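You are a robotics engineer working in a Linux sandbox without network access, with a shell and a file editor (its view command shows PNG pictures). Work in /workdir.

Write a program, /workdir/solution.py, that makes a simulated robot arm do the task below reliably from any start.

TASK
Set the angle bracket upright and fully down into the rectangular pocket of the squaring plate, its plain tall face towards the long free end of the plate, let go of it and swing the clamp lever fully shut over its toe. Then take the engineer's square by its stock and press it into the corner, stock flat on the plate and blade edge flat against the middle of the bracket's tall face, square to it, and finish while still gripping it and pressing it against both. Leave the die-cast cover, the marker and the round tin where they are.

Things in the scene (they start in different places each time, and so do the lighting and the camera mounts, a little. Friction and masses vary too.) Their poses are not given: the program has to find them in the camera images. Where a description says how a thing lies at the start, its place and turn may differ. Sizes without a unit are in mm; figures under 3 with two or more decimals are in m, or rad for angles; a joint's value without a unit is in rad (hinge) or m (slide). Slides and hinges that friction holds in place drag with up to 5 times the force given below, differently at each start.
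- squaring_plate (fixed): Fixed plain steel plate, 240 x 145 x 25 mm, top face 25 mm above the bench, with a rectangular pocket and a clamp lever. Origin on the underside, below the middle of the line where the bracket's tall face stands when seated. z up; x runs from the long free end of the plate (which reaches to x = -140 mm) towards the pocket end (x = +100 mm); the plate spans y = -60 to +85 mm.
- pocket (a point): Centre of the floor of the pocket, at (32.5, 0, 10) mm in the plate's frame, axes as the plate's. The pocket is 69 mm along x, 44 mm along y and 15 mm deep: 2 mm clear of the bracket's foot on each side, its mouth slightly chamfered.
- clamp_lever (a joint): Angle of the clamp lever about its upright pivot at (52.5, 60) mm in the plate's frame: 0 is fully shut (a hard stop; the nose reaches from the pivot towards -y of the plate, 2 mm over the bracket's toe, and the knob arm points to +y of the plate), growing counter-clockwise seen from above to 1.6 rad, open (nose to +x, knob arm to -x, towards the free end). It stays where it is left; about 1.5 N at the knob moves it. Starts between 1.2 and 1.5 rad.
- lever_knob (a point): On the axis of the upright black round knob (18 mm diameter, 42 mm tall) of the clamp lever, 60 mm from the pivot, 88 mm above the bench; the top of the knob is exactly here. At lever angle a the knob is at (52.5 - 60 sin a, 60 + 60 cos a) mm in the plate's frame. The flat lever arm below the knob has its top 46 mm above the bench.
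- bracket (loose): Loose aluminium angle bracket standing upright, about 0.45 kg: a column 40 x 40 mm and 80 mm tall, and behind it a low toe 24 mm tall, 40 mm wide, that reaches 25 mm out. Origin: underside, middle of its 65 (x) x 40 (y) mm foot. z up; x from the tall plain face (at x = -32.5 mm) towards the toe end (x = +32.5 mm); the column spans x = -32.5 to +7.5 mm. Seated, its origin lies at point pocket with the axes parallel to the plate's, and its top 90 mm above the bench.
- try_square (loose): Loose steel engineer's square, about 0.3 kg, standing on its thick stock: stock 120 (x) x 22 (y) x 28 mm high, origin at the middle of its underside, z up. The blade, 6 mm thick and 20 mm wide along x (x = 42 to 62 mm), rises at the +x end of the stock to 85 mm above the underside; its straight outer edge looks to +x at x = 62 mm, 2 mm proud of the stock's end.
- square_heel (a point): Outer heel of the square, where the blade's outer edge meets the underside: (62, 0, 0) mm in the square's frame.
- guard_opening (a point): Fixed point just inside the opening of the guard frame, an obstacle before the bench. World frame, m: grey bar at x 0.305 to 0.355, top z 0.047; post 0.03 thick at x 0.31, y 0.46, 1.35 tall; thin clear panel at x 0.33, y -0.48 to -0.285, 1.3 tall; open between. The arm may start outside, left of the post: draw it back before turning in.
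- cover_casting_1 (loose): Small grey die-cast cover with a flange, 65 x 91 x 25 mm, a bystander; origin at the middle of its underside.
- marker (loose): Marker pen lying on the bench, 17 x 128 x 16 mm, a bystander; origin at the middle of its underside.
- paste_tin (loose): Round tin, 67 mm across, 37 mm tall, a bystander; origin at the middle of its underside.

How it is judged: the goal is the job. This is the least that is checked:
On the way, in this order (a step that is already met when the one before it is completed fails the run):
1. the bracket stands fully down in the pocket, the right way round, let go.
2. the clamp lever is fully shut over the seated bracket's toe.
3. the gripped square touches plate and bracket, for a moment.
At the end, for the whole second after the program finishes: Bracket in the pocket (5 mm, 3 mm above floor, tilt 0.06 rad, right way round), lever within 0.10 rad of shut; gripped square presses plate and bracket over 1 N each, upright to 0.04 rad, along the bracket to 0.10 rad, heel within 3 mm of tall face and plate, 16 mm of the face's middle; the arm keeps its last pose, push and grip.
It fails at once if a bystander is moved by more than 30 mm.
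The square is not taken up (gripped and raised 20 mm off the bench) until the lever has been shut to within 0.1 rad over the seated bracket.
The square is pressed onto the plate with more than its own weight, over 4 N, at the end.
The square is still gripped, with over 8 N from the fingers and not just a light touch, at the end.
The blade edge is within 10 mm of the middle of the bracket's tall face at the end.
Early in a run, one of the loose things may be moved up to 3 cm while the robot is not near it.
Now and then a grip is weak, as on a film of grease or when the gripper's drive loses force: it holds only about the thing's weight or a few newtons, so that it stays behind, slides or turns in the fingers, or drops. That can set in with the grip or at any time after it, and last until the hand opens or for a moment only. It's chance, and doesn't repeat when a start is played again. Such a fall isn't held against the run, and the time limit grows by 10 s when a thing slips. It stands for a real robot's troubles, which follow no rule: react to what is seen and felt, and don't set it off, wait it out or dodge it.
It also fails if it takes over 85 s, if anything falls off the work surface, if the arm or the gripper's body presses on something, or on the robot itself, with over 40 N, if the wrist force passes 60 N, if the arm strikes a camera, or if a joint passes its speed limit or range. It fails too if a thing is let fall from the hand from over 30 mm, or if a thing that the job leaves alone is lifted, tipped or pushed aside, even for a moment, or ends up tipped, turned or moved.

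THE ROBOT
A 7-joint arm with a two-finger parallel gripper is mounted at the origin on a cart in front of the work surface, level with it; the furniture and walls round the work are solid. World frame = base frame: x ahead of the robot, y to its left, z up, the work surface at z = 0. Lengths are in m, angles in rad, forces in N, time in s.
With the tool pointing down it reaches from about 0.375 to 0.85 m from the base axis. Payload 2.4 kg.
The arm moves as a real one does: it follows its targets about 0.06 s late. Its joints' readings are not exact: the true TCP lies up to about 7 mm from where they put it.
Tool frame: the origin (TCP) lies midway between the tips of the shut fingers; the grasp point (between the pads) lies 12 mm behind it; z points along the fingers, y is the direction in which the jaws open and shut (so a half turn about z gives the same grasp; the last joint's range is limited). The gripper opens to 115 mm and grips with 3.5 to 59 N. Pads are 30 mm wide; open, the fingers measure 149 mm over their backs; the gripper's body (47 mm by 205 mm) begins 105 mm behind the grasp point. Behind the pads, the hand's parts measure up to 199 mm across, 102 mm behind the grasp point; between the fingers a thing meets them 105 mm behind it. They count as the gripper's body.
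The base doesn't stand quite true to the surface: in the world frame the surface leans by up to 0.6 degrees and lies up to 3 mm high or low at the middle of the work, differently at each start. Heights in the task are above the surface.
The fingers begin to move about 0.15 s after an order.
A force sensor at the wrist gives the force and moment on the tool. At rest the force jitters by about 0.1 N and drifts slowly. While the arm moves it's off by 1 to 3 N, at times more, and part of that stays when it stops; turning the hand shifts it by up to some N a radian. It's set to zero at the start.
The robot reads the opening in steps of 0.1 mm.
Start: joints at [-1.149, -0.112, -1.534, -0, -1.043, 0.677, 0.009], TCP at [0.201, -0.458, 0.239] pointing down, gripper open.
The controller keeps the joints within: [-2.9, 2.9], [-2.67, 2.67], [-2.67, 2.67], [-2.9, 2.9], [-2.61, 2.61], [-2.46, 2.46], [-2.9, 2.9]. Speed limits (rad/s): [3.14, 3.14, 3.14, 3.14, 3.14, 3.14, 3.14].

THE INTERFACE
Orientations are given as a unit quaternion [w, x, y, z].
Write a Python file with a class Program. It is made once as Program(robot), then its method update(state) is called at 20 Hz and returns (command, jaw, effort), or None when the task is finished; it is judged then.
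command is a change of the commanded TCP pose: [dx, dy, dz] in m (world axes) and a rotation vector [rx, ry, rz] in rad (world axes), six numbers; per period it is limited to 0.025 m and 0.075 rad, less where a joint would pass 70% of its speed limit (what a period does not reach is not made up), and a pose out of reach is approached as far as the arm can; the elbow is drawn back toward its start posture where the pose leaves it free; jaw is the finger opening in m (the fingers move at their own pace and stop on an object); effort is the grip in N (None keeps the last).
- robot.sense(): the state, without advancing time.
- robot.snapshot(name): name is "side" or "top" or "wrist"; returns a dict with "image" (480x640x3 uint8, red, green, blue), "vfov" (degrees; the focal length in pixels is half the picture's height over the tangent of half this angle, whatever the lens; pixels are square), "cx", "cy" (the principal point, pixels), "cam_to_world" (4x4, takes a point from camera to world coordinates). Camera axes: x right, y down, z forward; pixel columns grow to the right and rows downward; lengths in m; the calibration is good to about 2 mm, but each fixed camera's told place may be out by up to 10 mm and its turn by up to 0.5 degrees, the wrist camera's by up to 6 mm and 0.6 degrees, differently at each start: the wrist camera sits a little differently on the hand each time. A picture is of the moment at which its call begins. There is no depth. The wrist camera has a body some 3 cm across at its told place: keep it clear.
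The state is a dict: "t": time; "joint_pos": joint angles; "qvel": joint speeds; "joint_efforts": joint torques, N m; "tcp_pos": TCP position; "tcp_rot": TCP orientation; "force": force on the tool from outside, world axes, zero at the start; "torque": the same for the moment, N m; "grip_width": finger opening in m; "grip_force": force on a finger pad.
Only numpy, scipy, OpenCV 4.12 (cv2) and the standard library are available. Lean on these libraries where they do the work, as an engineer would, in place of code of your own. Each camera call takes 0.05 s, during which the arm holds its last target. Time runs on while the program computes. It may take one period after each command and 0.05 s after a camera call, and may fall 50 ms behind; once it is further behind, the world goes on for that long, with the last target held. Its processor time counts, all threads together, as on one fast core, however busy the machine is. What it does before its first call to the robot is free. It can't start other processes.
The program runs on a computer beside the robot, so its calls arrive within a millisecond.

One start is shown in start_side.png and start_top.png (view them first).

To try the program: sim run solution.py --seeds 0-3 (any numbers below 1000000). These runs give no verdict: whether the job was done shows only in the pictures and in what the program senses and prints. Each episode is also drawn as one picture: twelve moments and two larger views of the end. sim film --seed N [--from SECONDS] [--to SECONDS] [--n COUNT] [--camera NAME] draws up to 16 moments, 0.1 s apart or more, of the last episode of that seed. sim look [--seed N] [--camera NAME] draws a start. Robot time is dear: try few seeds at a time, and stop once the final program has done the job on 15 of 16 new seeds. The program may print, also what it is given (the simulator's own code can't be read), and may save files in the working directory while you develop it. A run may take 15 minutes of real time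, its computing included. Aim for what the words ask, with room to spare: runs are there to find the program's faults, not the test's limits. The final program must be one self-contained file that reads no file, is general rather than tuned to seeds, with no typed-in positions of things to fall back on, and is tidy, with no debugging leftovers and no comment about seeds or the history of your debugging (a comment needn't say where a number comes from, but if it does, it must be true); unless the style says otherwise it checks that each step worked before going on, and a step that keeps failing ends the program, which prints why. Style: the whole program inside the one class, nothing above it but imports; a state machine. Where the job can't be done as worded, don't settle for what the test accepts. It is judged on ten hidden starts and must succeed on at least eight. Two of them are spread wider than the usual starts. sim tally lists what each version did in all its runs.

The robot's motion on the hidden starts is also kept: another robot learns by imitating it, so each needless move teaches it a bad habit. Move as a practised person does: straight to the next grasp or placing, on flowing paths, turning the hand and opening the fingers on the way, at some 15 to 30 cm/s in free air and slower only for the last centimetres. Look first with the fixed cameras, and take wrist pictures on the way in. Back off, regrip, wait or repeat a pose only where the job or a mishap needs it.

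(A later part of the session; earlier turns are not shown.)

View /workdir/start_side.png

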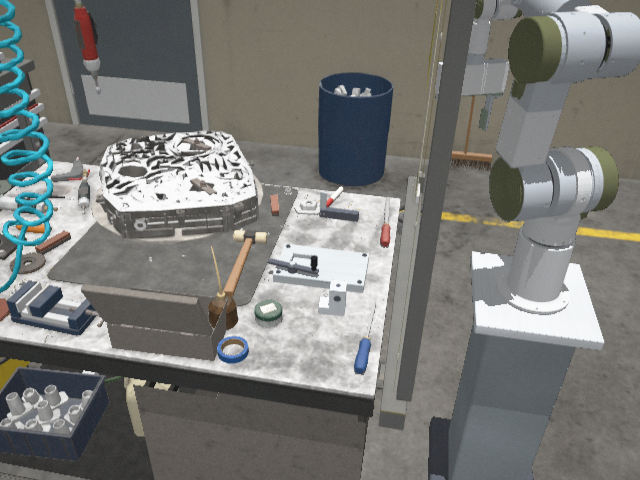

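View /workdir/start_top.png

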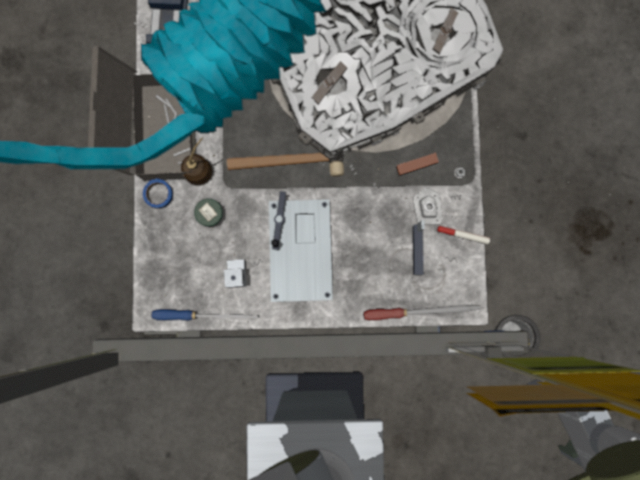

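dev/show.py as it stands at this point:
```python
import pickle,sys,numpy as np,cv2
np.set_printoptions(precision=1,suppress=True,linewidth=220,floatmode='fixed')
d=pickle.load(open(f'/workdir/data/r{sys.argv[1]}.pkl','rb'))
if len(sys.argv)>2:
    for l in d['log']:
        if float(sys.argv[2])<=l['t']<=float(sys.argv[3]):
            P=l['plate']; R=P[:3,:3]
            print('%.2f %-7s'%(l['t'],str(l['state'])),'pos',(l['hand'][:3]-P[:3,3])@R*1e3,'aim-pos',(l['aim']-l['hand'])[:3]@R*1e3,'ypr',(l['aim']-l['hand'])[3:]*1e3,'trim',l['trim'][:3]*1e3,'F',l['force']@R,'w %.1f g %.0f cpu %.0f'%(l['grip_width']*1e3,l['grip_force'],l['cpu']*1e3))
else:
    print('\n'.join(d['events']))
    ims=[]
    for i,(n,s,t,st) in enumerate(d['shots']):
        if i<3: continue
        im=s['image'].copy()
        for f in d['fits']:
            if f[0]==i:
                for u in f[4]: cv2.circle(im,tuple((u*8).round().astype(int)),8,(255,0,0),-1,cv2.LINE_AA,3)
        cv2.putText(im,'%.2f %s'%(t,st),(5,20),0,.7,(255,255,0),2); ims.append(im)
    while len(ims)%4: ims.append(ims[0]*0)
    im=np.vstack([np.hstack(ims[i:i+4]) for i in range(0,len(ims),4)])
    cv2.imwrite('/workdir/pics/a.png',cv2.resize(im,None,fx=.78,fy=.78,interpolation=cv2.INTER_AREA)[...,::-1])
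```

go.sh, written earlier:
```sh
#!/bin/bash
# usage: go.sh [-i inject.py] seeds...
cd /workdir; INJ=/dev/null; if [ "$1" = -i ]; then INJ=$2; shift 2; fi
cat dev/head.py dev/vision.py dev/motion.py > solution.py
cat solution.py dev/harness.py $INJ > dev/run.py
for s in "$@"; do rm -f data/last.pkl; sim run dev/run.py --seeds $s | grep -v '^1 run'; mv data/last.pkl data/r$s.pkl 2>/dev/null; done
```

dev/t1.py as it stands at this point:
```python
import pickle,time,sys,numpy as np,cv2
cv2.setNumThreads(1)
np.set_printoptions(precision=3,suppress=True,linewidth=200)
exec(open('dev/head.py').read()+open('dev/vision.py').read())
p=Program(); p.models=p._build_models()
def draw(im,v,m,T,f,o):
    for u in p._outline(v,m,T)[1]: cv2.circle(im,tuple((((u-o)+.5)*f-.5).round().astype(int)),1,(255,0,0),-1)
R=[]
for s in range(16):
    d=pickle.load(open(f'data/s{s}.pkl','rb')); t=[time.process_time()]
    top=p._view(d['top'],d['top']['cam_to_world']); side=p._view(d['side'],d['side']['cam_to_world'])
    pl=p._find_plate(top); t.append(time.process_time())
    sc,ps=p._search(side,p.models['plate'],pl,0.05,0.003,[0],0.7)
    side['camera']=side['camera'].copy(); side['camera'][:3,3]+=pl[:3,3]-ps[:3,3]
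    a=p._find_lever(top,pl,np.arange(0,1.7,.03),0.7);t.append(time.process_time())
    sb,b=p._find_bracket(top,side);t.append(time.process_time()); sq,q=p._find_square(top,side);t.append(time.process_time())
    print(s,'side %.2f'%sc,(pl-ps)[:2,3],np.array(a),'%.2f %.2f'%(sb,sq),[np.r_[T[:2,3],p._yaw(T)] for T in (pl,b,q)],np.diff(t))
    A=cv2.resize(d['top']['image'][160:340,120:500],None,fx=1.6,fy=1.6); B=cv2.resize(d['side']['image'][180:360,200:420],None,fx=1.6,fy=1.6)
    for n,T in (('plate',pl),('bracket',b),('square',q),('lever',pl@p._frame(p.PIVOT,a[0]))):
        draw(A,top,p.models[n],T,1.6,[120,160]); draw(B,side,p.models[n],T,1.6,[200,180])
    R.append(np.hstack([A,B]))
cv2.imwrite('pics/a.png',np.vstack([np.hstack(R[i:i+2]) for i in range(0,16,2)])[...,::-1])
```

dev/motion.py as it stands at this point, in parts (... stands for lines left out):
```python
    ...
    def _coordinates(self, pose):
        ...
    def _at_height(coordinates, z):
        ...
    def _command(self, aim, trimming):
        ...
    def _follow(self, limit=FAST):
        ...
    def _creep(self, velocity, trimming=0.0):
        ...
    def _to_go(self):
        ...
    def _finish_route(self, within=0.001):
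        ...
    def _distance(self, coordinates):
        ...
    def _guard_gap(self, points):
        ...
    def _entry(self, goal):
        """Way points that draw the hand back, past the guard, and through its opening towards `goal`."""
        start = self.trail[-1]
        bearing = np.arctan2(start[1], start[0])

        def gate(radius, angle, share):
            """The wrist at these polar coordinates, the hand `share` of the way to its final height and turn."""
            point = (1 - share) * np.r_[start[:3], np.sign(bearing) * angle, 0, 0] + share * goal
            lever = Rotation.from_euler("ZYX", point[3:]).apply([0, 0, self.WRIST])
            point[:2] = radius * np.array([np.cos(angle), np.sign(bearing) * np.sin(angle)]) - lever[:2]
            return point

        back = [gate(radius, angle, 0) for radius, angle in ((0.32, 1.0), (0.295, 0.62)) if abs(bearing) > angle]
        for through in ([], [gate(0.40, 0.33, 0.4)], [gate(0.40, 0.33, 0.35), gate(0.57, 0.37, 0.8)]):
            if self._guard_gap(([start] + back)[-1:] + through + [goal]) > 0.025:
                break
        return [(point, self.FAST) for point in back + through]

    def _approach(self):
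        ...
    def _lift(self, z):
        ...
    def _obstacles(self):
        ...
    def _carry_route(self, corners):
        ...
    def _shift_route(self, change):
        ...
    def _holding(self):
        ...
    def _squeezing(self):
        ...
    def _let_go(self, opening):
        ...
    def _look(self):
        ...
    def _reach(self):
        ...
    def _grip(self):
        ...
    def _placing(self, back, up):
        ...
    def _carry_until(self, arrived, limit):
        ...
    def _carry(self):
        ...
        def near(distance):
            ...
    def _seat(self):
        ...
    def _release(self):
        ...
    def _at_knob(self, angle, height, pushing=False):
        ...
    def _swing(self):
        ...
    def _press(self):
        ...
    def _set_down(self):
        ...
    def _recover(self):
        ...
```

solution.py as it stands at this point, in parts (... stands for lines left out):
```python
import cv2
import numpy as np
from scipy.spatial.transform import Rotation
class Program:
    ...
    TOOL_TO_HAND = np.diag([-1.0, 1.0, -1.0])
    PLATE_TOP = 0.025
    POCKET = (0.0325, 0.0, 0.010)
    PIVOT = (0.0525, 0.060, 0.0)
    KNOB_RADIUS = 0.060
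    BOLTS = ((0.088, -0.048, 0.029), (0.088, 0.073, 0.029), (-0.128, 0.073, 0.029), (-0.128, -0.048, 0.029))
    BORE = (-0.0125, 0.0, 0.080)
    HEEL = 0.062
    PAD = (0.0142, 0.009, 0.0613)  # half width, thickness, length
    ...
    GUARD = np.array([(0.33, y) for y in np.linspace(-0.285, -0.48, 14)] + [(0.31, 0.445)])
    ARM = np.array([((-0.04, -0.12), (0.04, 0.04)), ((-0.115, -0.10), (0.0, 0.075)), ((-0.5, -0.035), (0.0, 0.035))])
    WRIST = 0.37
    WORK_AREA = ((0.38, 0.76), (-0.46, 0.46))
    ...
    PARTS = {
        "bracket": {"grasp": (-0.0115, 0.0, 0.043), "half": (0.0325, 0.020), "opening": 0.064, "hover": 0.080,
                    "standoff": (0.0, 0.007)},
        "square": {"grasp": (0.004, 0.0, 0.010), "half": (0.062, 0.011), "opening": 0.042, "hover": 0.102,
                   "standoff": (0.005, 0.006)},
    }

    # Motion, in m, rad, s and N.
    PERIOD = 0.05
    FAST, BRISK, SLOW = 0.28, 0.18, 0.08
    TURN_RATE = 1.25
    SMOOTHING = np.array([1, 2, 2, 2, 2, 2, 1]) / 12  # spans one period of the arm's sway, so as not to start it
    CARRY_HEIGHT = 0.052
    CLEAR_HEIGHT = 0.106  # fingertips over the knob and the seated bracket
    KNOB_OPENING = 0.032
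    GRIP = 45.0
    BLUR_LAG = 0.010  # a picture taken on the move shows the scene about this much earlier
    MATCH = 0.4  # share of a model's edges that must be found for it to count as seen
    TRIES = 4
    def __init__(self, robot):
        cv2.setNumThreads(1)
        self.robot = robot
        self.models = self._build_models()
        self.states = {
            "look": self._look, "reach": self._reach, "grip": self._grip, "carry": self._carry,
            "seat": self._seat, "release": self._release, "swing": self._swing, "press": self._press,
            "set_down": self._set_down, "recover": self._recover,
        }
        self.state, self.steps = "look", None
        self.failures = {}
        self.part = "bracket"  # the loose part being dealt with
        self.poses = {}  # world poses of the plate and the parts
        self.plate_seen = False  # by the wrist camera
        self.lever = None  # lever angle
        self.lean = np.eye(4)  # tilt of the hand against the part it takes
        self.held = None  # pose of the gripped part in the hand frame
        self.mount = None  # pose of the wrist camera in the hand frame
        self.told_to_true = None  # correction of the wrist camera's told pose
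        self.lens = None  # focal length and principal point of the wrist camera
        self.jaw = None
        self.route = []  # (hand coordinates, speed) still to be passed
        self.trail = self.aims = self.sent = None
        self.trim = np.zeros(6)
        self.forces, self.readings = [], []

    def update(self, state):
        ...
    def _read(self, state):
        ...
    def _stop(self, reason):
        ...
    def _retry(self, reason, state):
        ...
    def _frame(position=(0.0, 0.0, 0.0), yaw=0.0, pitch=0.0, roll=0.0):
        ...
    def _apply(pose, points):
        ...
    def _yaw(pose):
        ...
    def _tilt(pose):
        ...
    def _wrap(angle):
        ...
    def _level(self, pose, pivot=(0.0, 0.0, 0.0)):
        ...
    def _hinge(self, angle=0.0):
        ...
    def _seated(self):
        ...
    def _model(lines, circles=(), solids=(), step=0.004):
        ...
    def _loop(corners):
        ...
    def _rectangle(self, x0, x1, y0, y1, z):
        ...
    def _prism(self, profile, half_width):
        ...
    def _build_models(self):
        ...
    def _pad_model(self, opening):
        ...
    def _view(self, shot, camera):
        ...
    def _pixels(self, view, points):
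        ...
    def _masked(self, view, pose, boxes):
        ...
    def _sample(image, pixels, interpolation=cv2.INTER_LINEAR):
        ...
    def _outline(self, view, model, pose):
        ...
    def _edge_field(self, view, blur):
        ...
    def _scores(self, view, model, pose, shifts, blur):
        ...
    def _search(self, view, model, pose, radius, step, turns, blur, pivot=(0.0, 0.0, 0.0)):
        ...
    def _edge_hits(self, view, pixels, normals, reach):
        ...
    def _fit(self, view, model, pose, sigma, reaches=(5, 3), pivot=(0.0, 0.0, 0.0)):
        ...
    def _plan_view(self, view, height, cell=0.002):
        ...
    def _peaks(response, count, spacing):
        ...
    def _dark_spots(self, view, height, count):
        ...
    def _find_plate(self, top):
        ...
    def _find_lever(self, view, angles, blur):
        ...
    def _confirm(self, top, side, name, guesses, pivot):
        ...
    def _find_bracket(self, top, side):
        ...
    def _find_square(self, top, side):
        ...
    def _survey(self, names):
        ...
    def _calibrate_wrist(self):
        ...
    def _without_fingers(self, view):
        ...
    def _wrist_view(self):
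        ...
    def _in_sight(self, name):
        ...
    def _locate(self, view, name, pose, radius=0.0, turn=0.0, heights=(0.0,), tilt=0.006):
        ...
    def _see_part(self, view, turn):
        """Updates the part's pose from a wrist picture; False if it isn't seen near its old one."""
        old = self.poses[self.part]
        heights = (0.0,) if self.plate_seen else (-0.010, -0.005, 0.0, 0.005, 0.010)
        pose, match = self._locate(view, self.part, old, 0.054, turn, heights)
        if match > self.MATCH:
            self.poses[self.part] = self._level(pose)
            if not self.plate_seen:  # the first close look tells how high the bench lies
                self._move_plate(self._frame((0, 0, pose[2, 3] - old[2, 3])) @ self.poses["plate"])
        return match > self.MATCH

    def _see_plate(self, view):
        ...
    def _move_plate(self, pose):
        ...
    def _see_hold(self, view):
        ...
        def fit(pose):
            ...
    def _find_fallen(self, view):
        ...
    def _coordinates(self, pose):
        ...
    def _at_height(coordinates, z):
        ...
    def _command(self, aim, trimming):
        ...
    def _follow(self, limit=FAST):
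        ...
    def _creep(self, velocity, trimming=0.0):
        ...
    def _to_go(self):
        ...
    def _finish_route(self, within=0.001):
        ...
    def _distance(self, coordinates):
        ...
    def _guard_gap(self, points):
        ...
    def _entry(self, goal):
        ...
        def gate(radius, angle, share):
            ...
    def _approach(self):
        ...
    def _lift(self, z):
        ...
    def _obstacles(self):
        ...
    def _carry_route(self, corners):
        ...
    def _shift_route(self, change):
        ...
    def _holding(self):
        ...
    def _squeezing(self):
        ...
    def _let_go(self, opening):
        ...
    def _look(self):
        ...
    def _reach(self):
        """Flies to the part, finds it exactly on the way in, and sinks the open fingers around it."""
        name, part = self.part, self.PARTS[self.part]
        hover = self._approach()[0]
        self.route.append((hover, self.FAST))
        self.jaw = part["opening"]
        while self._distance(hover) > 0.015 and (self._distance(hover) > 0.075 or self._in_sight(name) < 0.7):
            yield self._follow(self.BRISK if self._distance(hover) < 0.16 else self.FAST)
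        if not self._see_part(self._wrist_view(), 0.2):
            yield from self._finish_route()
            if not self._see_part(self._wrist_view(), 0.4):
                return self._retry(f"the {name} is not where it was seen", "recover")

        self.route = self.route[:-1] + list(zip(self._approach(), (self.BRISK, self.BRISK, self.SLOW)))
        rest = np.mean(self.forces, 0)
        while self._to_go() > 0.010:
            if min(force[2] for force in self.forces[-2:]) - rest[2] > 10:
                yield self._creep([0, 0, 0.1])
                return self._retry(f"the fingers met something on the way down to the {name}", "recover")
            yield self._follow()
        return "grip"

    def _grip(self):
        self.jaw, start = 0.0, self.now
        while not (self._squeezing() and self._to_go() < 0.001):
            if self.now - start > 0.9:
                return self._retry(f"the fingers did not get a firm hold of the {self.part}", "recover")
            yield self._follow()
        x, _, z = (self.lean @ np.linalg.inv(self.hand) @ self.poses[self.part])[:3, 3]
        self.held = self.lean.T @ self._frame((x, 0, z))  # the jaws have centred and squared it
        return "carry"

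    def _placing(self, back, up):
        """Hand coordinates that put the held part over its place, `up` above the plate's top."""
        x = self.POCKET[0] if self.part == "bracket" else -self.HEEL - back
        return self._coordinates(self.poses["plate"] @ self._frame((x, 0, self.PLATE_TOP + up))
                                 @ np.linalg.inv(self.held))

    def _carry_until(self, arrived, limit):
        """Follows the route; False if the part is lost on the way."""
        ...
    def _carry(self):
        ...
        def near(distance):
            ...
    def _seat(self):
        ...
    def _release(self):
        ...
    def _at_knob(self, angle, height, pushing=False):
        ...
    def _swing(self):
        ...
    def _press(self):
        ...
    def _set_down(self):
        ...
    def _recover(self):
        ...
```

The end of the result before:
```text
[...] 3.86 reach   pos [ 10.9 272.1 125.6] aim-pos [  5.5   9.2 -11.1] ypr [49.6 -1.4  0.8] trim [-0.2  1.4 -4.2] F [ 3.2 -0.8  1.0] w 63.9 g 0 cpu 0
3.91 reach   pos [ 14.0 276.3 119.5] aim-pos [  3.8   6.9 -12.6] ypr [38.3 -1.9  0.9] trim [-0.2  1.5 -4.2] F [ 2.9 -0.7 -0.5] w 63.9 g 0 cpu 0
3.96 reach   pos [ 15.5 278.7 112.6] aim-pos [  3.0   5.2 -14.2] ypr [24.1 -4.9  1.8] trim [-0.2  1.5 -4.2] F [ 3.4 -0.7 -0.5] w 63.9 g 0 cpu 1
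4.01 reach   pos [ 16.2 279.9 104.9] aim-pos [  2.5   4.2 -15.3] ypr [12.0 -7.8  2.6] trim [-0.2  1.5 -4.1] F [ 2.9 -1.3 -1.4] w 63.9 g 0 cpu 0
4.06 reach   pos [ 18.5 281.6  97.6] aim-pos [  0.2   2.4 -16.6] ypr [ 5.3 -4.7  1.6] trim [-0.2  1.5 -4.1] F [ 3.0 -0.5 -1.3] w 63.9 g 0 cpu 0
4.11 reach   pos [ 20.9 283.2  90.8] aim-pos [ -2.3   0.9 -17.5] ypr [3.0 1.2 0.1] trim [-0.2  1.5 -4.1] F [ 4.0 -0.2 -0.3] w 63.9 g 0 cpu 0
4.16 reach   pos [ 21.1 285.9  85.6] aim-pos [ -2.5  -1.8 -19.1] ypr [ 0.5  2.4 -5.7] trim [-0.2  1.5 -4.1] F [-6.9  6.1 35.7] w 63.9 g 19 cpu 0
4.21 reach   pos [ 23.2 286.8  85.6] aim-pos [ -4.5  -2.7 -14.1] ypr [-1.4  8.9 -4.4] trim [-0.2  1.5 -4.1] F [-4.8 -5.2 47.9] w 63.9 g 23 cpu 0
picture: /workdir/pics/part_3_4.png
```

```bash
cd /workdir; sim film --seed 4 --from 3.3 --to 4.2 --n 10 --camera side; ls -t pics | head -1
```

View /workdir/pics/part_3_4.png

```text
picture: /workdir/pics/part_4_4.png
part_4_4.png
```

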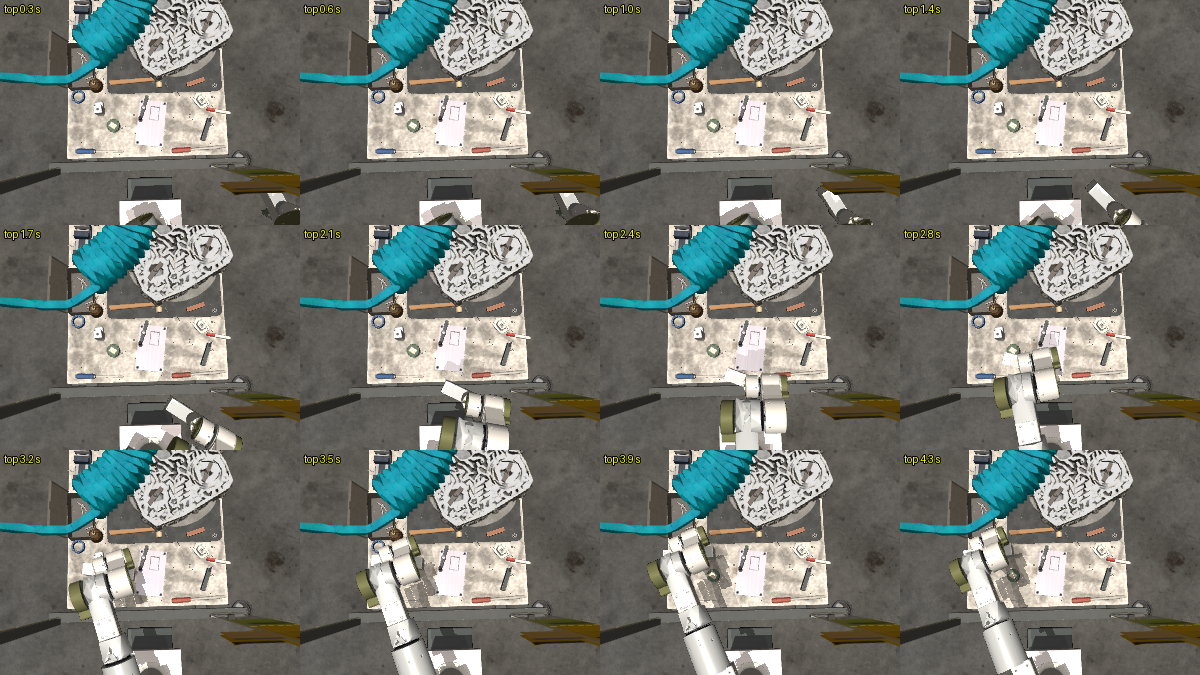

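```bash
cd /workdir; sim film --seed 4 --from 3.5 --to 4.0 --n 6 --camera wrist; python3 - <<'E'
import cv2
im=cv2.imread('/workdir/pics/part_5_4.png'); print(im.shape)
cv2.imwrite('/workdir/pics/b.png',cv2.resize(im,None,fx=1.6,fy=1.6,interpolation=cv2.INTER_CUBIC))
E
```

View /workdir/pics/b.png

```text
picture: /workdir/pics/part_5_4.png
(600, 1200, 3)
```

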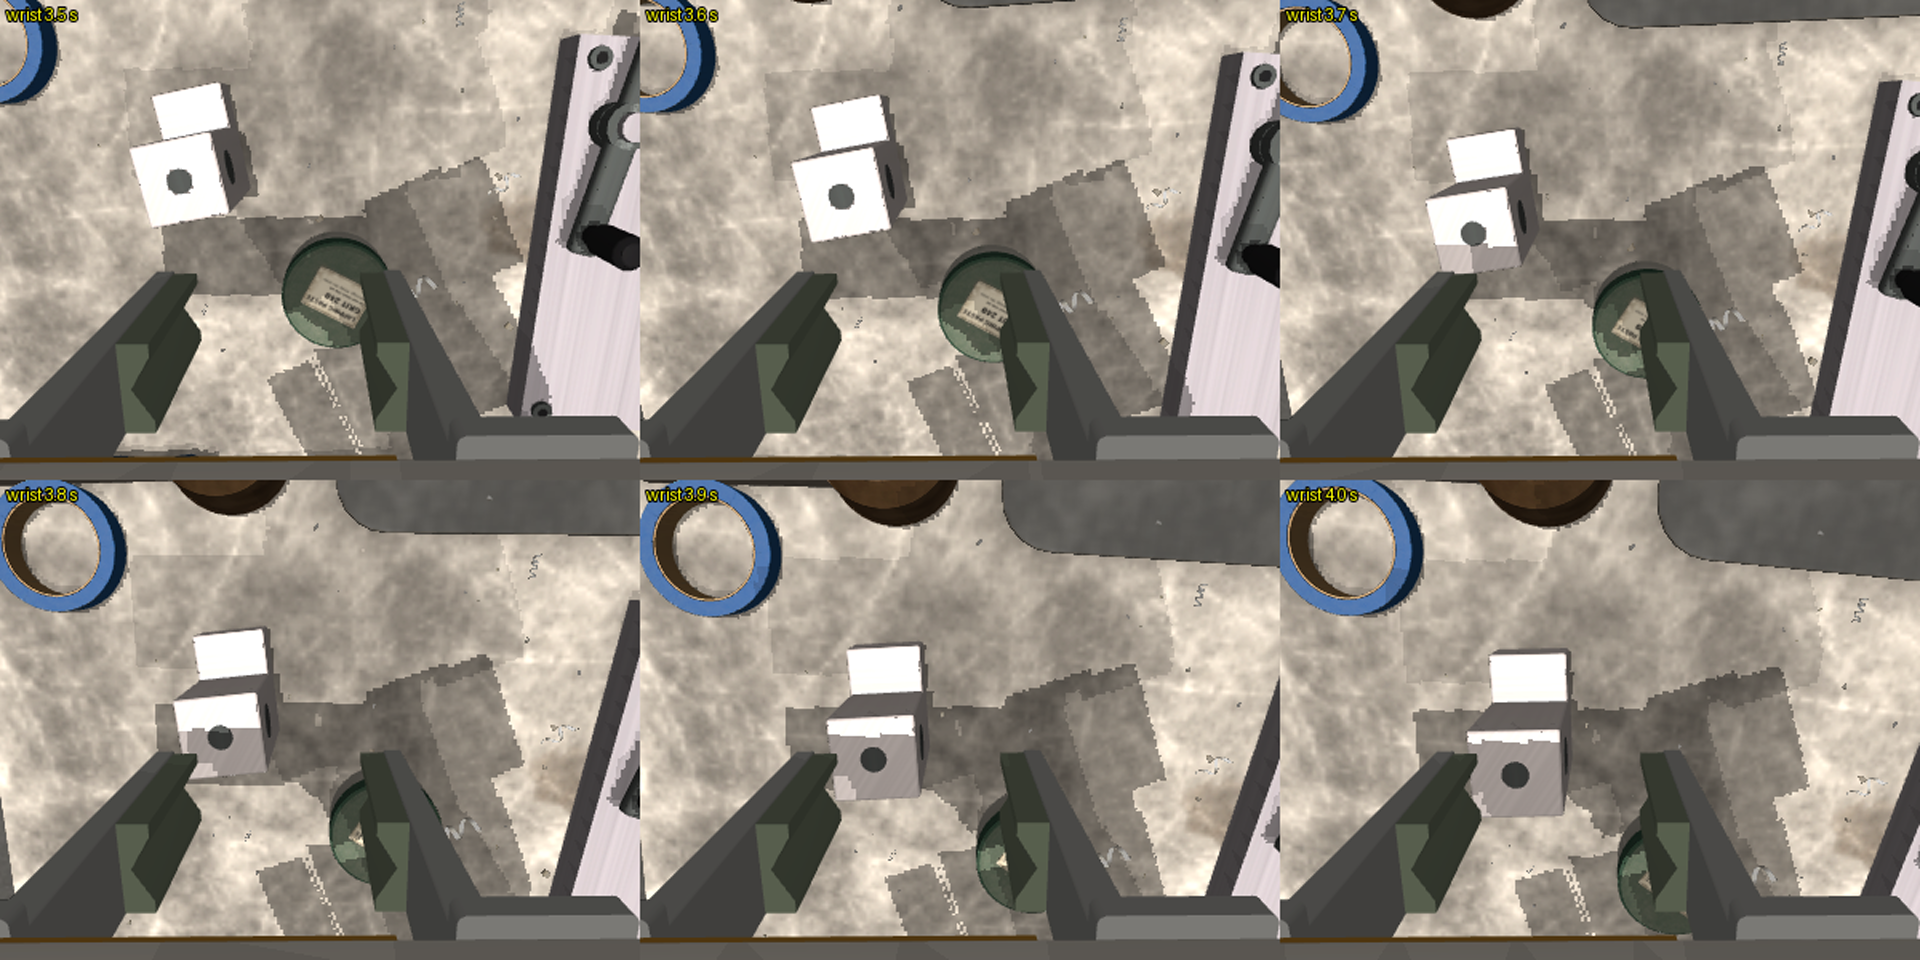

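```bash
cd /workdir; python3 - <<'E'
s=open('dev/motion.py').read()
a=s.index("        if not self._see_part(self._wrist_view(), 0.2):"); b=s.index("    def _grip(self)")
s=s[:a]+'''        if not self._see_part(self._wrist_view(), 0.2):
            yield from self._finish_route()
            if not self._see_part(self._wrist_view(), 0.4):
                return self._retry(f"the {name} is not where it was seen", "recover")
        self.route = self.route[:-1]
        return "sink"

    def _sink(self):
        """Lowers the open fingers around the part, with a last look while there is still room to stop."""
        hover, close, grasp = self._approach()
        self.route += [(hover, self.BRISK), (close, self.SINK), (grasp, self.SLOW)]
        while len(self.route) > 2 or self.aims[-1][2] > grasp[2] + 0.063:
            yield self._follow()
        if not self._see_part(self._wrist_view(), 0.2):
            yield self._creep([0, 0, 0])
            return self._retry(f"the {self.part} is not where it was seen", "recover")
        change = self._approach()[2] - grasp
        if np.linalg.norm(change[:2]) > 0.006 or np.linalg.norm(change[3:]) > 0.11:
            yield self._creep([0, 0, 0])
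            self.route = self._lift(hover[2])
            return self._retry(f"the {self.part} has been moved", "sink")
        self.route = [(point + change, speed) for point, speed in self.route]

        rest = np.mean(self.forces, 0)
        while self._to_go() > 0.010:
            if self.forces[-1][2] - rest[2] > 12:
                yield self._creep([0, 0, (self.hand[2, 3] + 0.004 - self.aims[-1][2]) / self.PERIOD])
                return self._retry(f"the fingers met something on the way down to the {self.part}", "recover")
            yield self._follow()
        return "grip"

'''+s[b:]
s=s.replace('"""Flies to the part, finds it exactly on the way in, and sinks the open fingers around it."""','"""Flies to the part, setting the fingers and finding it exactly on the way in."""')
open('dev/motion.py','w').write(s)
s=open('dev/head.py').read()
s=s.replace("FAST, BRISK, SLOW = 0.28, 0.18, 0.08","FAST, BRISK, SINK, SLOW = 0.28, 0.18, 0.15, 0.08").replace('"reach": self._reach, ','"reach": self._reach, "sink": self._sink, ')
open('dev/head.py','w').write(s)
s=open('dev/vision.py').read()
s=s.replace('''        heights = (0.0,) if self.plate_seen else (-0.010, -0.005, 0.0, 0.005, 0.010)
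''','''        heights = (0.0,) if self.plate_seen else (-0.010, -0.005, 0.0, 0.005, 0.010)
''')
open('dev/vision.py','w').write(s)
E
cat dev/head.py dev/vision.py dev/motion.py > solution.py; python3 - <<'E'
import pickle,numpy as np
from solution import Program
p=Program(None)
for s in (9,6):
    L=pickle.load(open(f'data/r{s}.pkl','rb'))['log']
    print([(round(l['t'],2),round(np.hypot(*l['hand'][:2]),3),round(np.arctan2(l['hand'][1],l['hand'][0]),2),round(p._guard_gap([l['hand']]*2)*1e3)) for l in L[::2] if p._guard_gap([l['hand']]*2)<.04].__repr__().replace('np.float64',''))
P=lambda r,a:np.r_[r*np.cos(a),-r*np.sin(a),.2,0,0,0]
for g in [(.4,.33),(.38,.33),(.37,.35),(.36,.36),(.38,.3)]:
  for b in [(.295,.62),(.29,.58)]:
    print(g,b,round(p._guard_gap([P(*b),P(*g)]),3),round(p._guard_gap([P(*g),P(.57,.34)]),3),round(p._guard_gap([P(*b),np.r_[.5,.15,.2,0,0,0]]),3))
E
```

```text
[(1.92, (0.35), (-0.44), 30), (2.02, (0.371), (-0.39), 19), (2.12, (0.394), (-0.36), 31), (2.22, (0.419), (-0.35), 37), (2.32, (0.44), (-0.35), 37), (2.42, (0.459), (-0.35), 37)]
[(1.9, (0.35), (-0.44), 30), (2.0, (0.371), (-0.39), 17), (2.1, (0.394), (-0.36), 29), (2.2, (0.42), (-0.35), 34), (2.3, (0.446), (-0.35), 34), (4.35, (0.567), (-0.44), 39), (4.45, (0.564), (-0.43), 39)]
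(0.4, 0.33) (0.295, 0.62) 0.017 0.041 0.066
(0.4, 0.33) (0.29, 0.58) 0.02 0.041 0.071
(0.38, 0.33) (0.295, 0.62) 0.025 0.041 0.066
(0.38, 0.33) (0.29, 0.58) 0.028 0.041 0.071
(0.37, 0.35) (0.295, 0.62) 0.026 0.035 0.066
(0.37, 0.35) (0.29, 0.58) 0.028 0.035 0.071
(0.36, 0.36) (0.295, 0.62) 0.029 0.031 0.066
(0.36, 0.36) (0.29, 0.58) 0.03 0.031 0.071
(0.38, 0.3) (0.295, 0.62) 0.031 0.048 0.066
(0.38, 0.3) (0.29, 0.58) 0.034 0.048 0.071
```

```bash
cd /workdir; sed -i 's/\[gate(0.40, 0.33, 0.4)\], \[gate(0.40, 0.33, 0.35), gate(0.57, 0.37, 0.8)\]/[gate(0.37, 0.30, 0.35)], [gate(0.37, 0.30, 0.35), gate(0.57, 0.35, 0.8)]/; s/+ \[goal\]) > 0.025/+ [goal]) > 0.028/' dev/motion.py; dev/go.sh 4 9;  python3 dev/show.py 4
```

View /workdir/pics/a.png

```text
seed 4: ran (20.11 s, 0.16 s of it while the program computed)
  peaks (forces smoothed over 0.04 s; joint_speed as a share of its limit): {'wrist_N': 16.99, 'joint_speed': 0.43}
  printed:
    4.1 s: the bracket has been moved, trying again
    Done at 17.7 s: the square is pressed on the bracket with 13 N and on the plate with 12 N
    min guard gap 0.044 lean 0.10 max cpu 63 ms
seed 4 drawn, picture: /workdir/pics/film_34_4.png
seed 9: ran (20.01 s, 0.16 s of it while the program computed)
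  peaks (forces smoothed over 0.04 s; joint_speed as a share of its limit): {'wrist_N': 19.63, 'joint_speed': 0.43}
  printed:
    12.5 s: the square slipped out of the fingers, trying again
    Done at 17.6 s: the square is pressed on the bracket with 14 N and on the plate with 17 N
    min guard gap 0.035 lean 0.00 max cpu 111 ms
seed 9 drawn, picture: /workdir/pics/film_35_9.png
  0.00 lever 1.400 score 0.75
  pads m=0.90
0.00 -> reach
  3.51 reach loc bracket m=0.81 w=[624.4 252.1  -8.7] ypr=[ 0.113  0.007 -0.005]  hand=[  53.1   53.8 -141.4] [ 0.189  0.003 -0.004] moved [-0.1 -3.9 -8.7]
3.51 -> sink
  4.01 sink loc bracket m=0.83 w=[616.4 268.1  -5.1] ypr=[ 0.106  0.006 -0.004]  hand=[   9.5   20.9 -104.8] [ 0.008 -0.002 -0.002] moved [-8.  16.1  3.6]
  4.66 sink loc bracket m=0.82 w=[616.9 267.8  -6.9] ypr=[ 0.115  0.005 -0.003]  hand=[   7.8    0.9 -118. ] [ 0.006  0.011 -0.005] moved [ 0.5 -0.4 -1.8]
5.16 -> grip
5.56 -> carry
  7.16 carry hold bracket m=0.79 w=[592.5   7.4 102. ] ypr=[-0.106  0.    -0.   ]  hand=[ 11.2   0.1 -41.5] [-0.002  0.     0.   ]
  7.16 carry loc plate m=0.84 w=[558.6 -29.6  -1.9] ypr=[-0.124  0.002 -0.   ]  hand=[ -18.6  -40.3 -145.4] [-0.02   0.002 -0.   ] moved [ 2.4 -1.5  4.9]
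  7.81 carry hold bracket m=0.80 w=[589.6 -34.8  32.8] ypr=[-0.126  0.003 -0.001]  hand=[ 11.1   0.1 -41.8] [-0.003  0.     0.   ]
  7.81 carry loc plate m=0.76 w=[558.5 -31.1  -1.7] ypr=[-0.128  0.004 -0.   ]  hand=[-20.1  -0.1 -76.4] [-0.005  0.001  0.001] moved [-0.1 -1.5  0.3]
7.81 -> seat
8.76 -> release
  9.01 release loc bracket m=0.73 w=[592.1 -35.8   5.9] ypr=[-0.127  0.007 -0.007]  hand=[ 11.   -0.4 -39.9] [-0.002  0.01  -0.008] moved [ 1.3 -0.5  0.2]
  9.01 lever 1.380 score 0.37
9.01 -> swing
  11.66 lever 0.000 score 0.62
12.06 -> reach
  13.51 reach loc square m=0.81 w=[ 499.1 -299.9   -3.2] ypr=[-0.361  0.009  0.   ]  hand=[  16.5  -69.5 -111.4] [ 0.124 -0.064 -0.011] moved [ 2.8 -0.5  1.1]
13.51 -> sink
  14.16 sink loc square m=0.79 w=[ 499.1 -301.1    0. ] ypr=[-0.356  0.006 -0.003]  hand=[  0.9  -1.7 -80.2] [ 0.006 -0.089 -0.004] moved [-0.  -1.2  3.2]
14.61 -> grip
15.01 -> carry
  16.81 carry hold square m=0.83 w=[485.3 -23.   27.4] ypr=[-0.129  0.007 -0.002]  hand=[ -3.3   0.1 -13.2] [-0.  -0.1  0. ]
16.81 -> press
17.66 -> None
```

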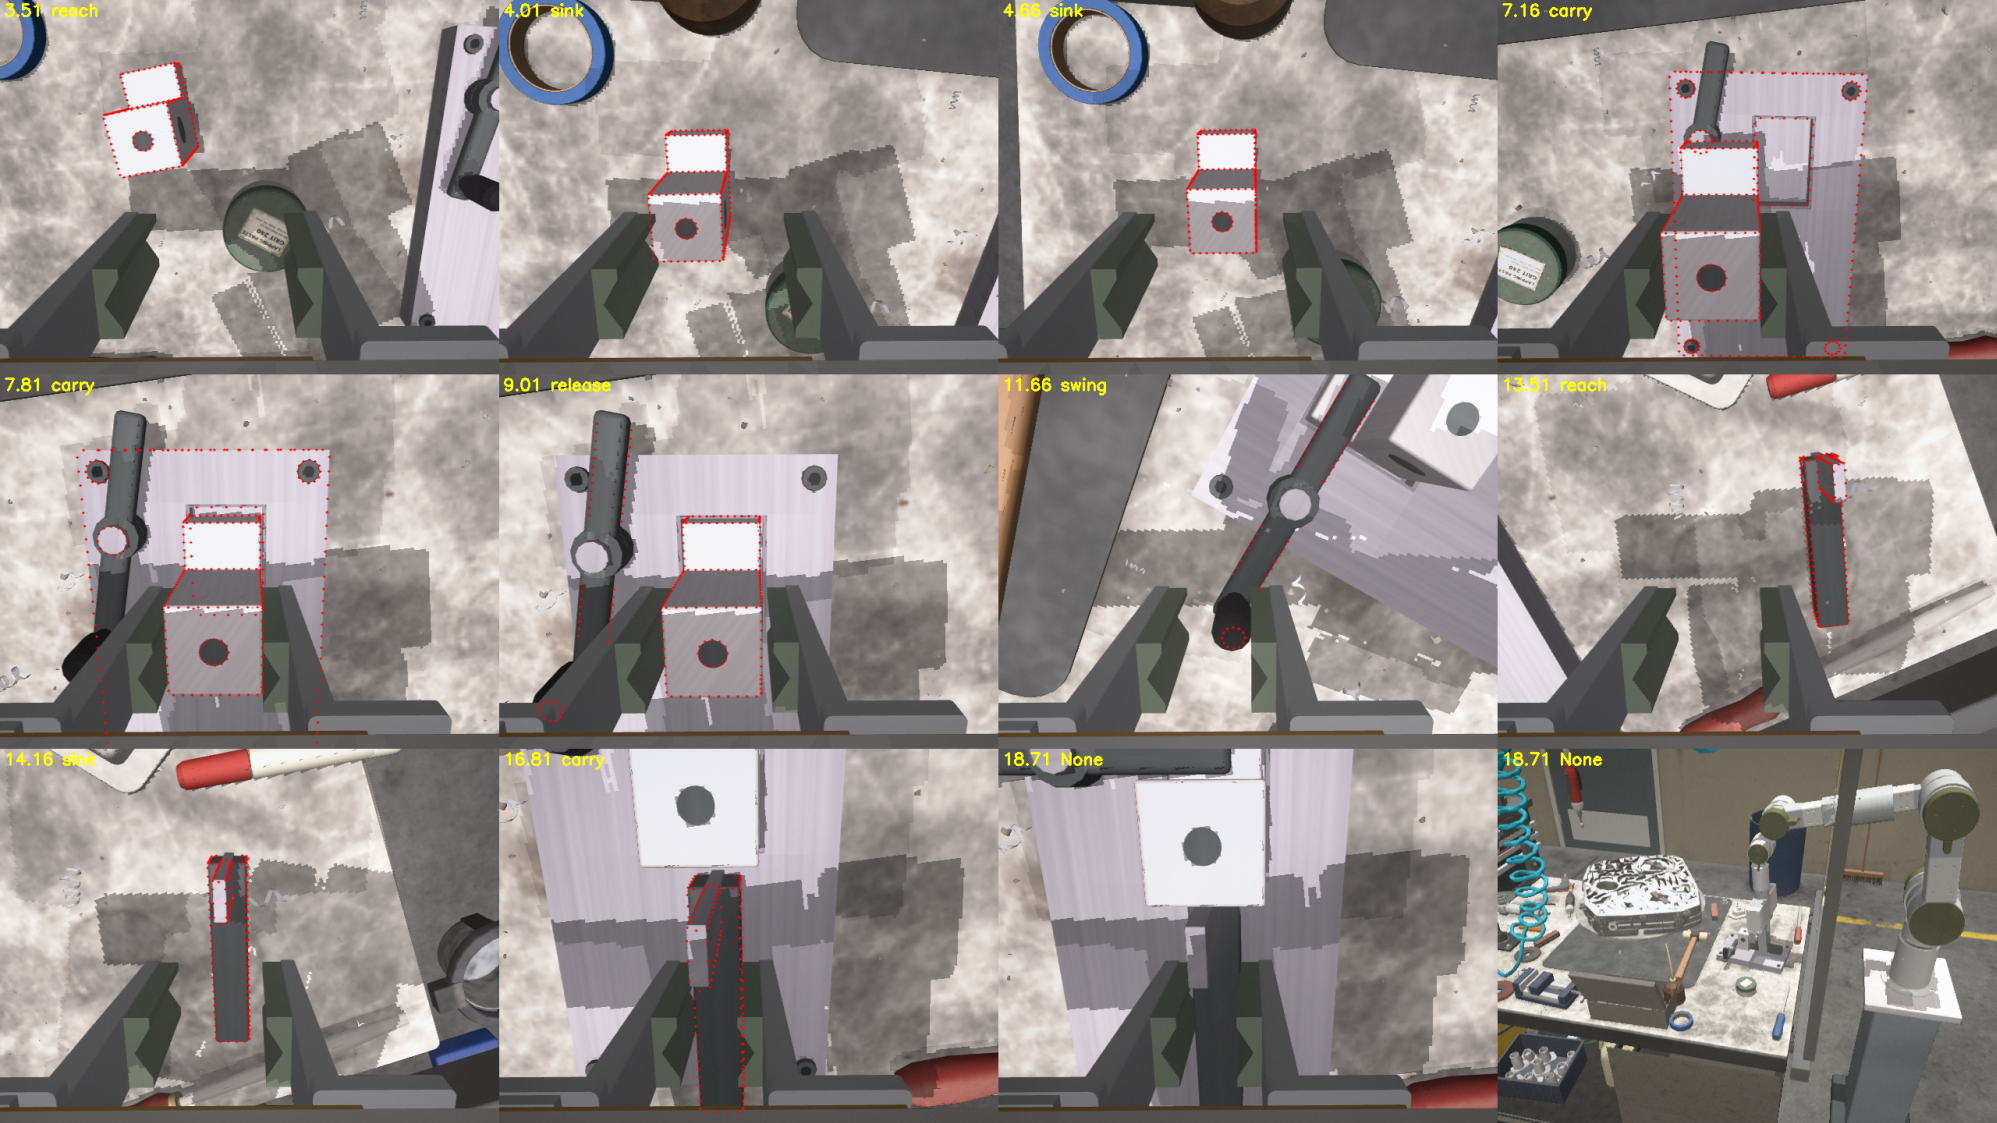

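```bash
cd /workdir; python3 dev/show.py 9 | tail -22; python3 dev/show.py 9 11.7 13.6 | cut -c1-175; sim film --seed 9 --from 11.9 --to 13.4 --n 12 --camera wrist
```

View /workdir/pics/part_6_9.png

```text
5.71 -> seat
6.66 -> release
  6.91 release loc bracket m=0.70 w=[608.9  20.5   1.7] ypr=[-0.011  0.009 -0.004]  hand=[  6.5  -0.5 -44.9] [-0.001  0.015 -0.004] moved [ 0.6 -0.1  0.4]
  6.91 lever 1.380 score 0.28
6.91 -> swing
  9.51 lever -0.020 score 0.54
9.91 -> reach
  10.56 reach loc square m=0.75 w=[583.2 268.1  -8. ] ypr=[-0.087  0.006 -0.   ]  hand=[ -56.2   36.7 -112.4] [ 0.485  0.014 -0.003] moved [5.2 0.6 0.7]
10.56 -> sink
  11.21 sink loc square m=0.73 w=[582.7 267.8  -6.7] ypr=[-0.078  0.007 -0.007]  hand=[-10.2  -0.9 -85.2] [ 0.012  0.016 -0.012] moved [-0.5 -0.3  1.3]
11.66 -> grip
12.06 -> carry
12.51 -> recover
  13.41 recover fallen square m=0.74 w=[578.9 265.6  -8. ] ypr=[-0.074  0.     0.   ]  hand=[  14.2    6.  -151.3] [ 0.004  0.003 -0.001][0.74 0.68 0.46]
  13.41 reach loc square m=0.69 w=[579.  265.3  -7.2] ypr=[-0.071  0.004 -0.004]  hand=[  16.5    1.  -151.6] [ 0.006  0.008 -0.007] moved [ 0.1 -0.3  0.8]
13.41 -> sink
  14.21 sink loc square m=0.75 w=[578.2 266.   -6.3] ypr=[-0.075  0.007 -0.007]  hand=[ -6.7  -1.7 -76.9] [-0.004  0.011 -0.01 ] moved [-0.8  0.8  0.8]
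14.66 -> grip
15.06 -> carry
  16.81 carry hold square m=0.75 w=[502.9  22.7  23.9] ypr=[-0.011  0.004 -0.001]  hand=[ -5.4   0.1 -12.1] [0.001 0.    0.   ]
16.81 -> press
17.56 -> None
11.71 grip    pos [  7.4 246.7  20.7] aim-pos [ 0.1  0.0 -5.3] ypr [-0.2 -1.2  0.4] trim [-2.1  5.8 -8.0] F [-1.2  2.3 -1.6] w 42.0 g 0 cpu 0
11.76 grip    pos [  7.5 246.7  17.7] aim-pos [ 0.0 -0.1 -4.0] ypr [-0.5 -0.9  0.3] trim [-2.1  5.8 -7.9] F [-0.6  2.5 -1.5] w 42.0 g 0 cpu 0
11.81 grip    pos [  7.5 246.8  15.4] aim-pos [ 0.1 -0.1 -2.8] ypr [-0.5 -1.0  0.3] trim [-2.1  5.8 -7.9] F [-0.9  2.6 -1.0] w 42.0 g 0 cpu 1
11.86 grip    pos [  7.5 246.8  13.8] aim-pos [-0.0 -0.2 -1.7] ypr [-0.6 -0.7  0.1] trim [-2.1  5.8 -7.8] F [-1.1  2.2 -0.5] w 39.4 g 0 cpu 0
11.91 grip    pos [  7.7 246.9  12.9] aim-pos [-0.1 -0.2 -0.9] ypr [-0.6 -0.2 -0.1] trim [-2.1  5.8 -7.9] F [-1.0  2.1 -0.6] w 34.3 g 0 cpu 0
11.96 grip    pos [  7.8 247.0  12.6] aim-pos [-0.2 -0.3 -0.6] ypr [-0.6  0.1 -0.3] trim [-2.2  5.8 -7.9] F [-0.7  2.2 -0.6] w 28.6 g 0 cpu 0
12.01 grip    pos [  7.9 247.0  12.8] aim-pos [-0.4 -0.3 -0.8] ypr [-0.6  0.5 -0.5] trim [-2.2  5.7 -8.0] F [-0.8  2.0 -0.3] w 22.5 g 0 cpu 0
12.06 carry   pos [  8.0 247.1  12.8] aim-pos [-0.5 -0.4 -0.4] ypr [-0.6  0.6 -0.5] trim [-2.2  5.7 -8.0] F [-1.0  2.0 -0.7] w 21.8 g 45 cpu 0
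12.11 carry   pos [  8.0 247.1  12.8] aim-pos [-0.5 -0.4  0.6] ypr [-0.6  0.7 -0.6] trim [-2.3  5.7 -8.1] F [-1.0  2.2 -1.1] w 21.8 g 45 cpu 0
12.16 carry   pos [  8.0 247.1  12.8] aim-pos [-0.5 -0.4  2.4] ypr [-0.6  0.6 -0.6] trim [-2.3  5.6 -8.2] F [-1.1  2.2 -0.4] w 21.8 g 45 cpu 0
12.21 carry   pos [  8.0 247.0  12.8] aim-pos [-0.5 -0.4  5.6] ypr [-0.6  0.6 -0.5] trim [-2.4  5.6 -8.1] F [-1.4  1.5  0.4] w 21.8 g 45 cpu 0
12.26 carry   pos [  8.0 247.0  12.8] aim-pos [-0.5 -0.3 10.2] ypr [-0.6  0.6 -0.5] trim [-2.4  5.6 -8.1] F [-0.8  1.9 -1.2] w 21.9 g 19 cpu 0
12.31 carry   pos [  7.4 246.8  13.2] aim-pos [ 0.1 -0.1 16.0] ypr [-0.5  0.0 -0.4] trim [-2.4  5.6 -8.1] F [ 0.6  3.1 -2.8] w 21.9 g 17 cpu 0
12.36 carry   pos [  4.3 245.3  15.6] aim-pos [ 3.3  1.3 20.9] ypr [-0.5 -6.3  3.1] trim [-2.4  5.6 -8.0] F [-0.9  2.5 -3.5] w 21.9 g 16 cpu 0
12.41 carry   pos [  2.1 244.3  21.3] aim-pos [ 5.0  1.3 22.7] ypr [ -0.2 -11.1   5.8] trim [-2.3  5.6 -8.0] F [-2.7  2.1 -4.1] w 21.9 g 16 cpu 0
12.46 carry   pos [  3.2 244.7  30.2] aim-pos [ 2.6 -2.2 20.4] ypr [ 0.6 -8.8  4.8] trim [-2.3  5.6 -7.9] F [-2.0  2.4 -2.5] w 21.0 g 15 cpu 0
12.51 recover pos [  6.0 246.0  40.9] aim-pos [-1.9 -7.8 15.3] ypr [ 0.8 -1.5  0.7] trim [-2.2  5.6 -7.9] F [ 0.1  3.2 -0.9] w 9.0 g 0 cpu 0
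12.56 recover pos [  7.3 246.6  51.0] aim-pos [ -5.0 -12.7  10.0] ypr [-2.0  5.4 -3.6] trim [-2.3  5.6 -7.9] F [0.2 4.2 0.6] w 3.1 g 0 cpu 0
12.61 recover pos [  6.1 244.0  59.4] aim-pos [ -5.5 -14.3   5.8] ypr [-3.5  6.8 -4.5] trim [-2.3  5.5 -7.9] F [-1.3  4.3 -0.8] w 1.0 g 0 cpu 0
12.66 recover pos [  5.9 239.2  66.3] aim-pos [ -7.0 -13.8   2.8] ypr [-2.4  9.5 -5.2] trim [-2.3  5.5 -8.0] F [0.2 2.7 0.0] w 0.4 g 0 cpu 0
12.71 recover pos [  4.7 234.0  71.0] aim-pos [ -7.1 -11.8   2.8] ypr [-1.2 10.2 -5.3] trim [-2.4  5.5 -8.1] F [ 0.4  2.1 -0.1] w 3.1 g 0 cpu 0
12.76 recover pos [  1.5 228.7  73.6] aim-pos [-4.4 -7.6  6.4] ypr [-1.1  6.9 -3.8] trim [-2.4  5.4 -8.1] F [ 0.1  1.3 -1.9] w 8.1 g 0 cpu 0
12.81 recover pos [ -2.3 223.5  76.0] aim-pos [-0.6 -2.4 11.3] ypr [-0.4  1.1 -0.7] trim [-2.4  5.4 -8.2] F [-1.8  1.4 -2.3] w 13.9 g 0 cpu 0
12.86 recover pos [ -4.5 220.3  80.2] aim-pos [ 1.6  0.8 15.3] ypr [ 0.7 -2.9  1.6] trim [-2.4  5.4 -8.2] F [-1.4  0.9 -0.9] w 20.0 g 0 cpu 0
12.91 recover pos [ -5.3 219.7  85.7] aim-pos [ 2.5  1.4 18.6] ypr [ 0.6 -4.0  2.0] trim [-2.3  5.5 -8.2] F [-1.1  1.9 -0.8] w 26.0 g 0 cpu 0
12.96 recover pos [ -6.5 220.0  92.2] aim-pos [ 3.6  1.1 21.0] ypr [-0.1 -6.5  2.8] trim [-2.3  5.5 -8.1] F [-1.3  2.6 -1.5] w 32.3 g 0 cpu 0
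13.01 recover pos [ -6.3 219.8 100.8] aim-pos [ 3.5  1.3 21.4] ypr [ 0.1 -6.9  3.1] trim [-2.3  5.5 -8.1] F [-1.1  2.5 -1.0] w 38.0 g 0 cpu 1
13.06 recover pos [ -4.7 220.0 111.1] aim-pos [ 1.2  2.0 19.5] ypr [ 0.3 -3.9  2.0] trim [-2.2  5.5 -8.1] F [-0.8  2.6 -0.4] w 40.7 g 0 cpu 0
13.11 recover pos [ -3.3 220.9 121.6] aim-pos [-2.1  3.7 15.8] ypr [-0.7 -0.7  0.2] trim [-2.2  5.5 -8.1] F [-1.2  1.9 -0.1] w 41.6 g 0 cpu 1
13.16 recover pos [ -2.6 221.6 131.2] aim-pos [-5.7  6.9 11.6] ypr [-0.9  1.7 -1.2] trim [-2.2  5.5 -8.2] F [-1.9  2.0  0.9] w 41.9 g 0 cpu 0
13.21 recover pos [ -2.6 221.8 139.1] aim-pos [-8.8 10.9  7.6] ypr [ 2.8  3.7 -1.1] trim [-2.3  5.5 -8.2] F [-0.6 -1.1  0.9] w 41.9 g 0 cpu 0
13.26 recover pos [ -5.1 225.0 144.8] aim-pos [-9.4 11.9  4.3] ypr [ 4.0  3.7 -1.3] trim [-2.3  5.5 -8.2] F [ 0.6 -0.9  0.7] w 42.0 g 0 cpu 0
13.31 recover pos [ -9.2 230.5 148.4] aim-pos [-8.3 10.6  1.5] ypr [ 2.0  2.3 -1.6] trim [-2.3  5.6 -8.2] F [-1.0  1.6  0.5] w 42.0 g 0 cpu 0
13.36 recover pos [-13.2 235.7 150.5] aim-pos [-6.7  8.7 -0.5] ypr [ 0.6  1.1 -1.5] trim [-2.3  5.6 -8.3] F [-1.3  1.7 -0.2] w 42.0 g 0 cpu 0
13.41 sink    pos [-16.2 240.3 151.7] aim-pos [-4.5  5.5 -2.3] ypr [ 0.5  1.3 -1.5] trim [-2.7  6.0 -8.4] F [-2.0  2.2 -0.6] w 42.0 g 0 cpu 111
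13.56 sink    pos [-18.9 246.1 152.6] aim-pos [-0.7 -0.1 -5.1] ypr [-0.4  2.5 -2.4] trim [-2.8  5.8 -8.7] F [-0.3  2.3 -0.3] w 42.0 g 0 cpu 0
picture: /workdir/pics/part_6_9.png
```

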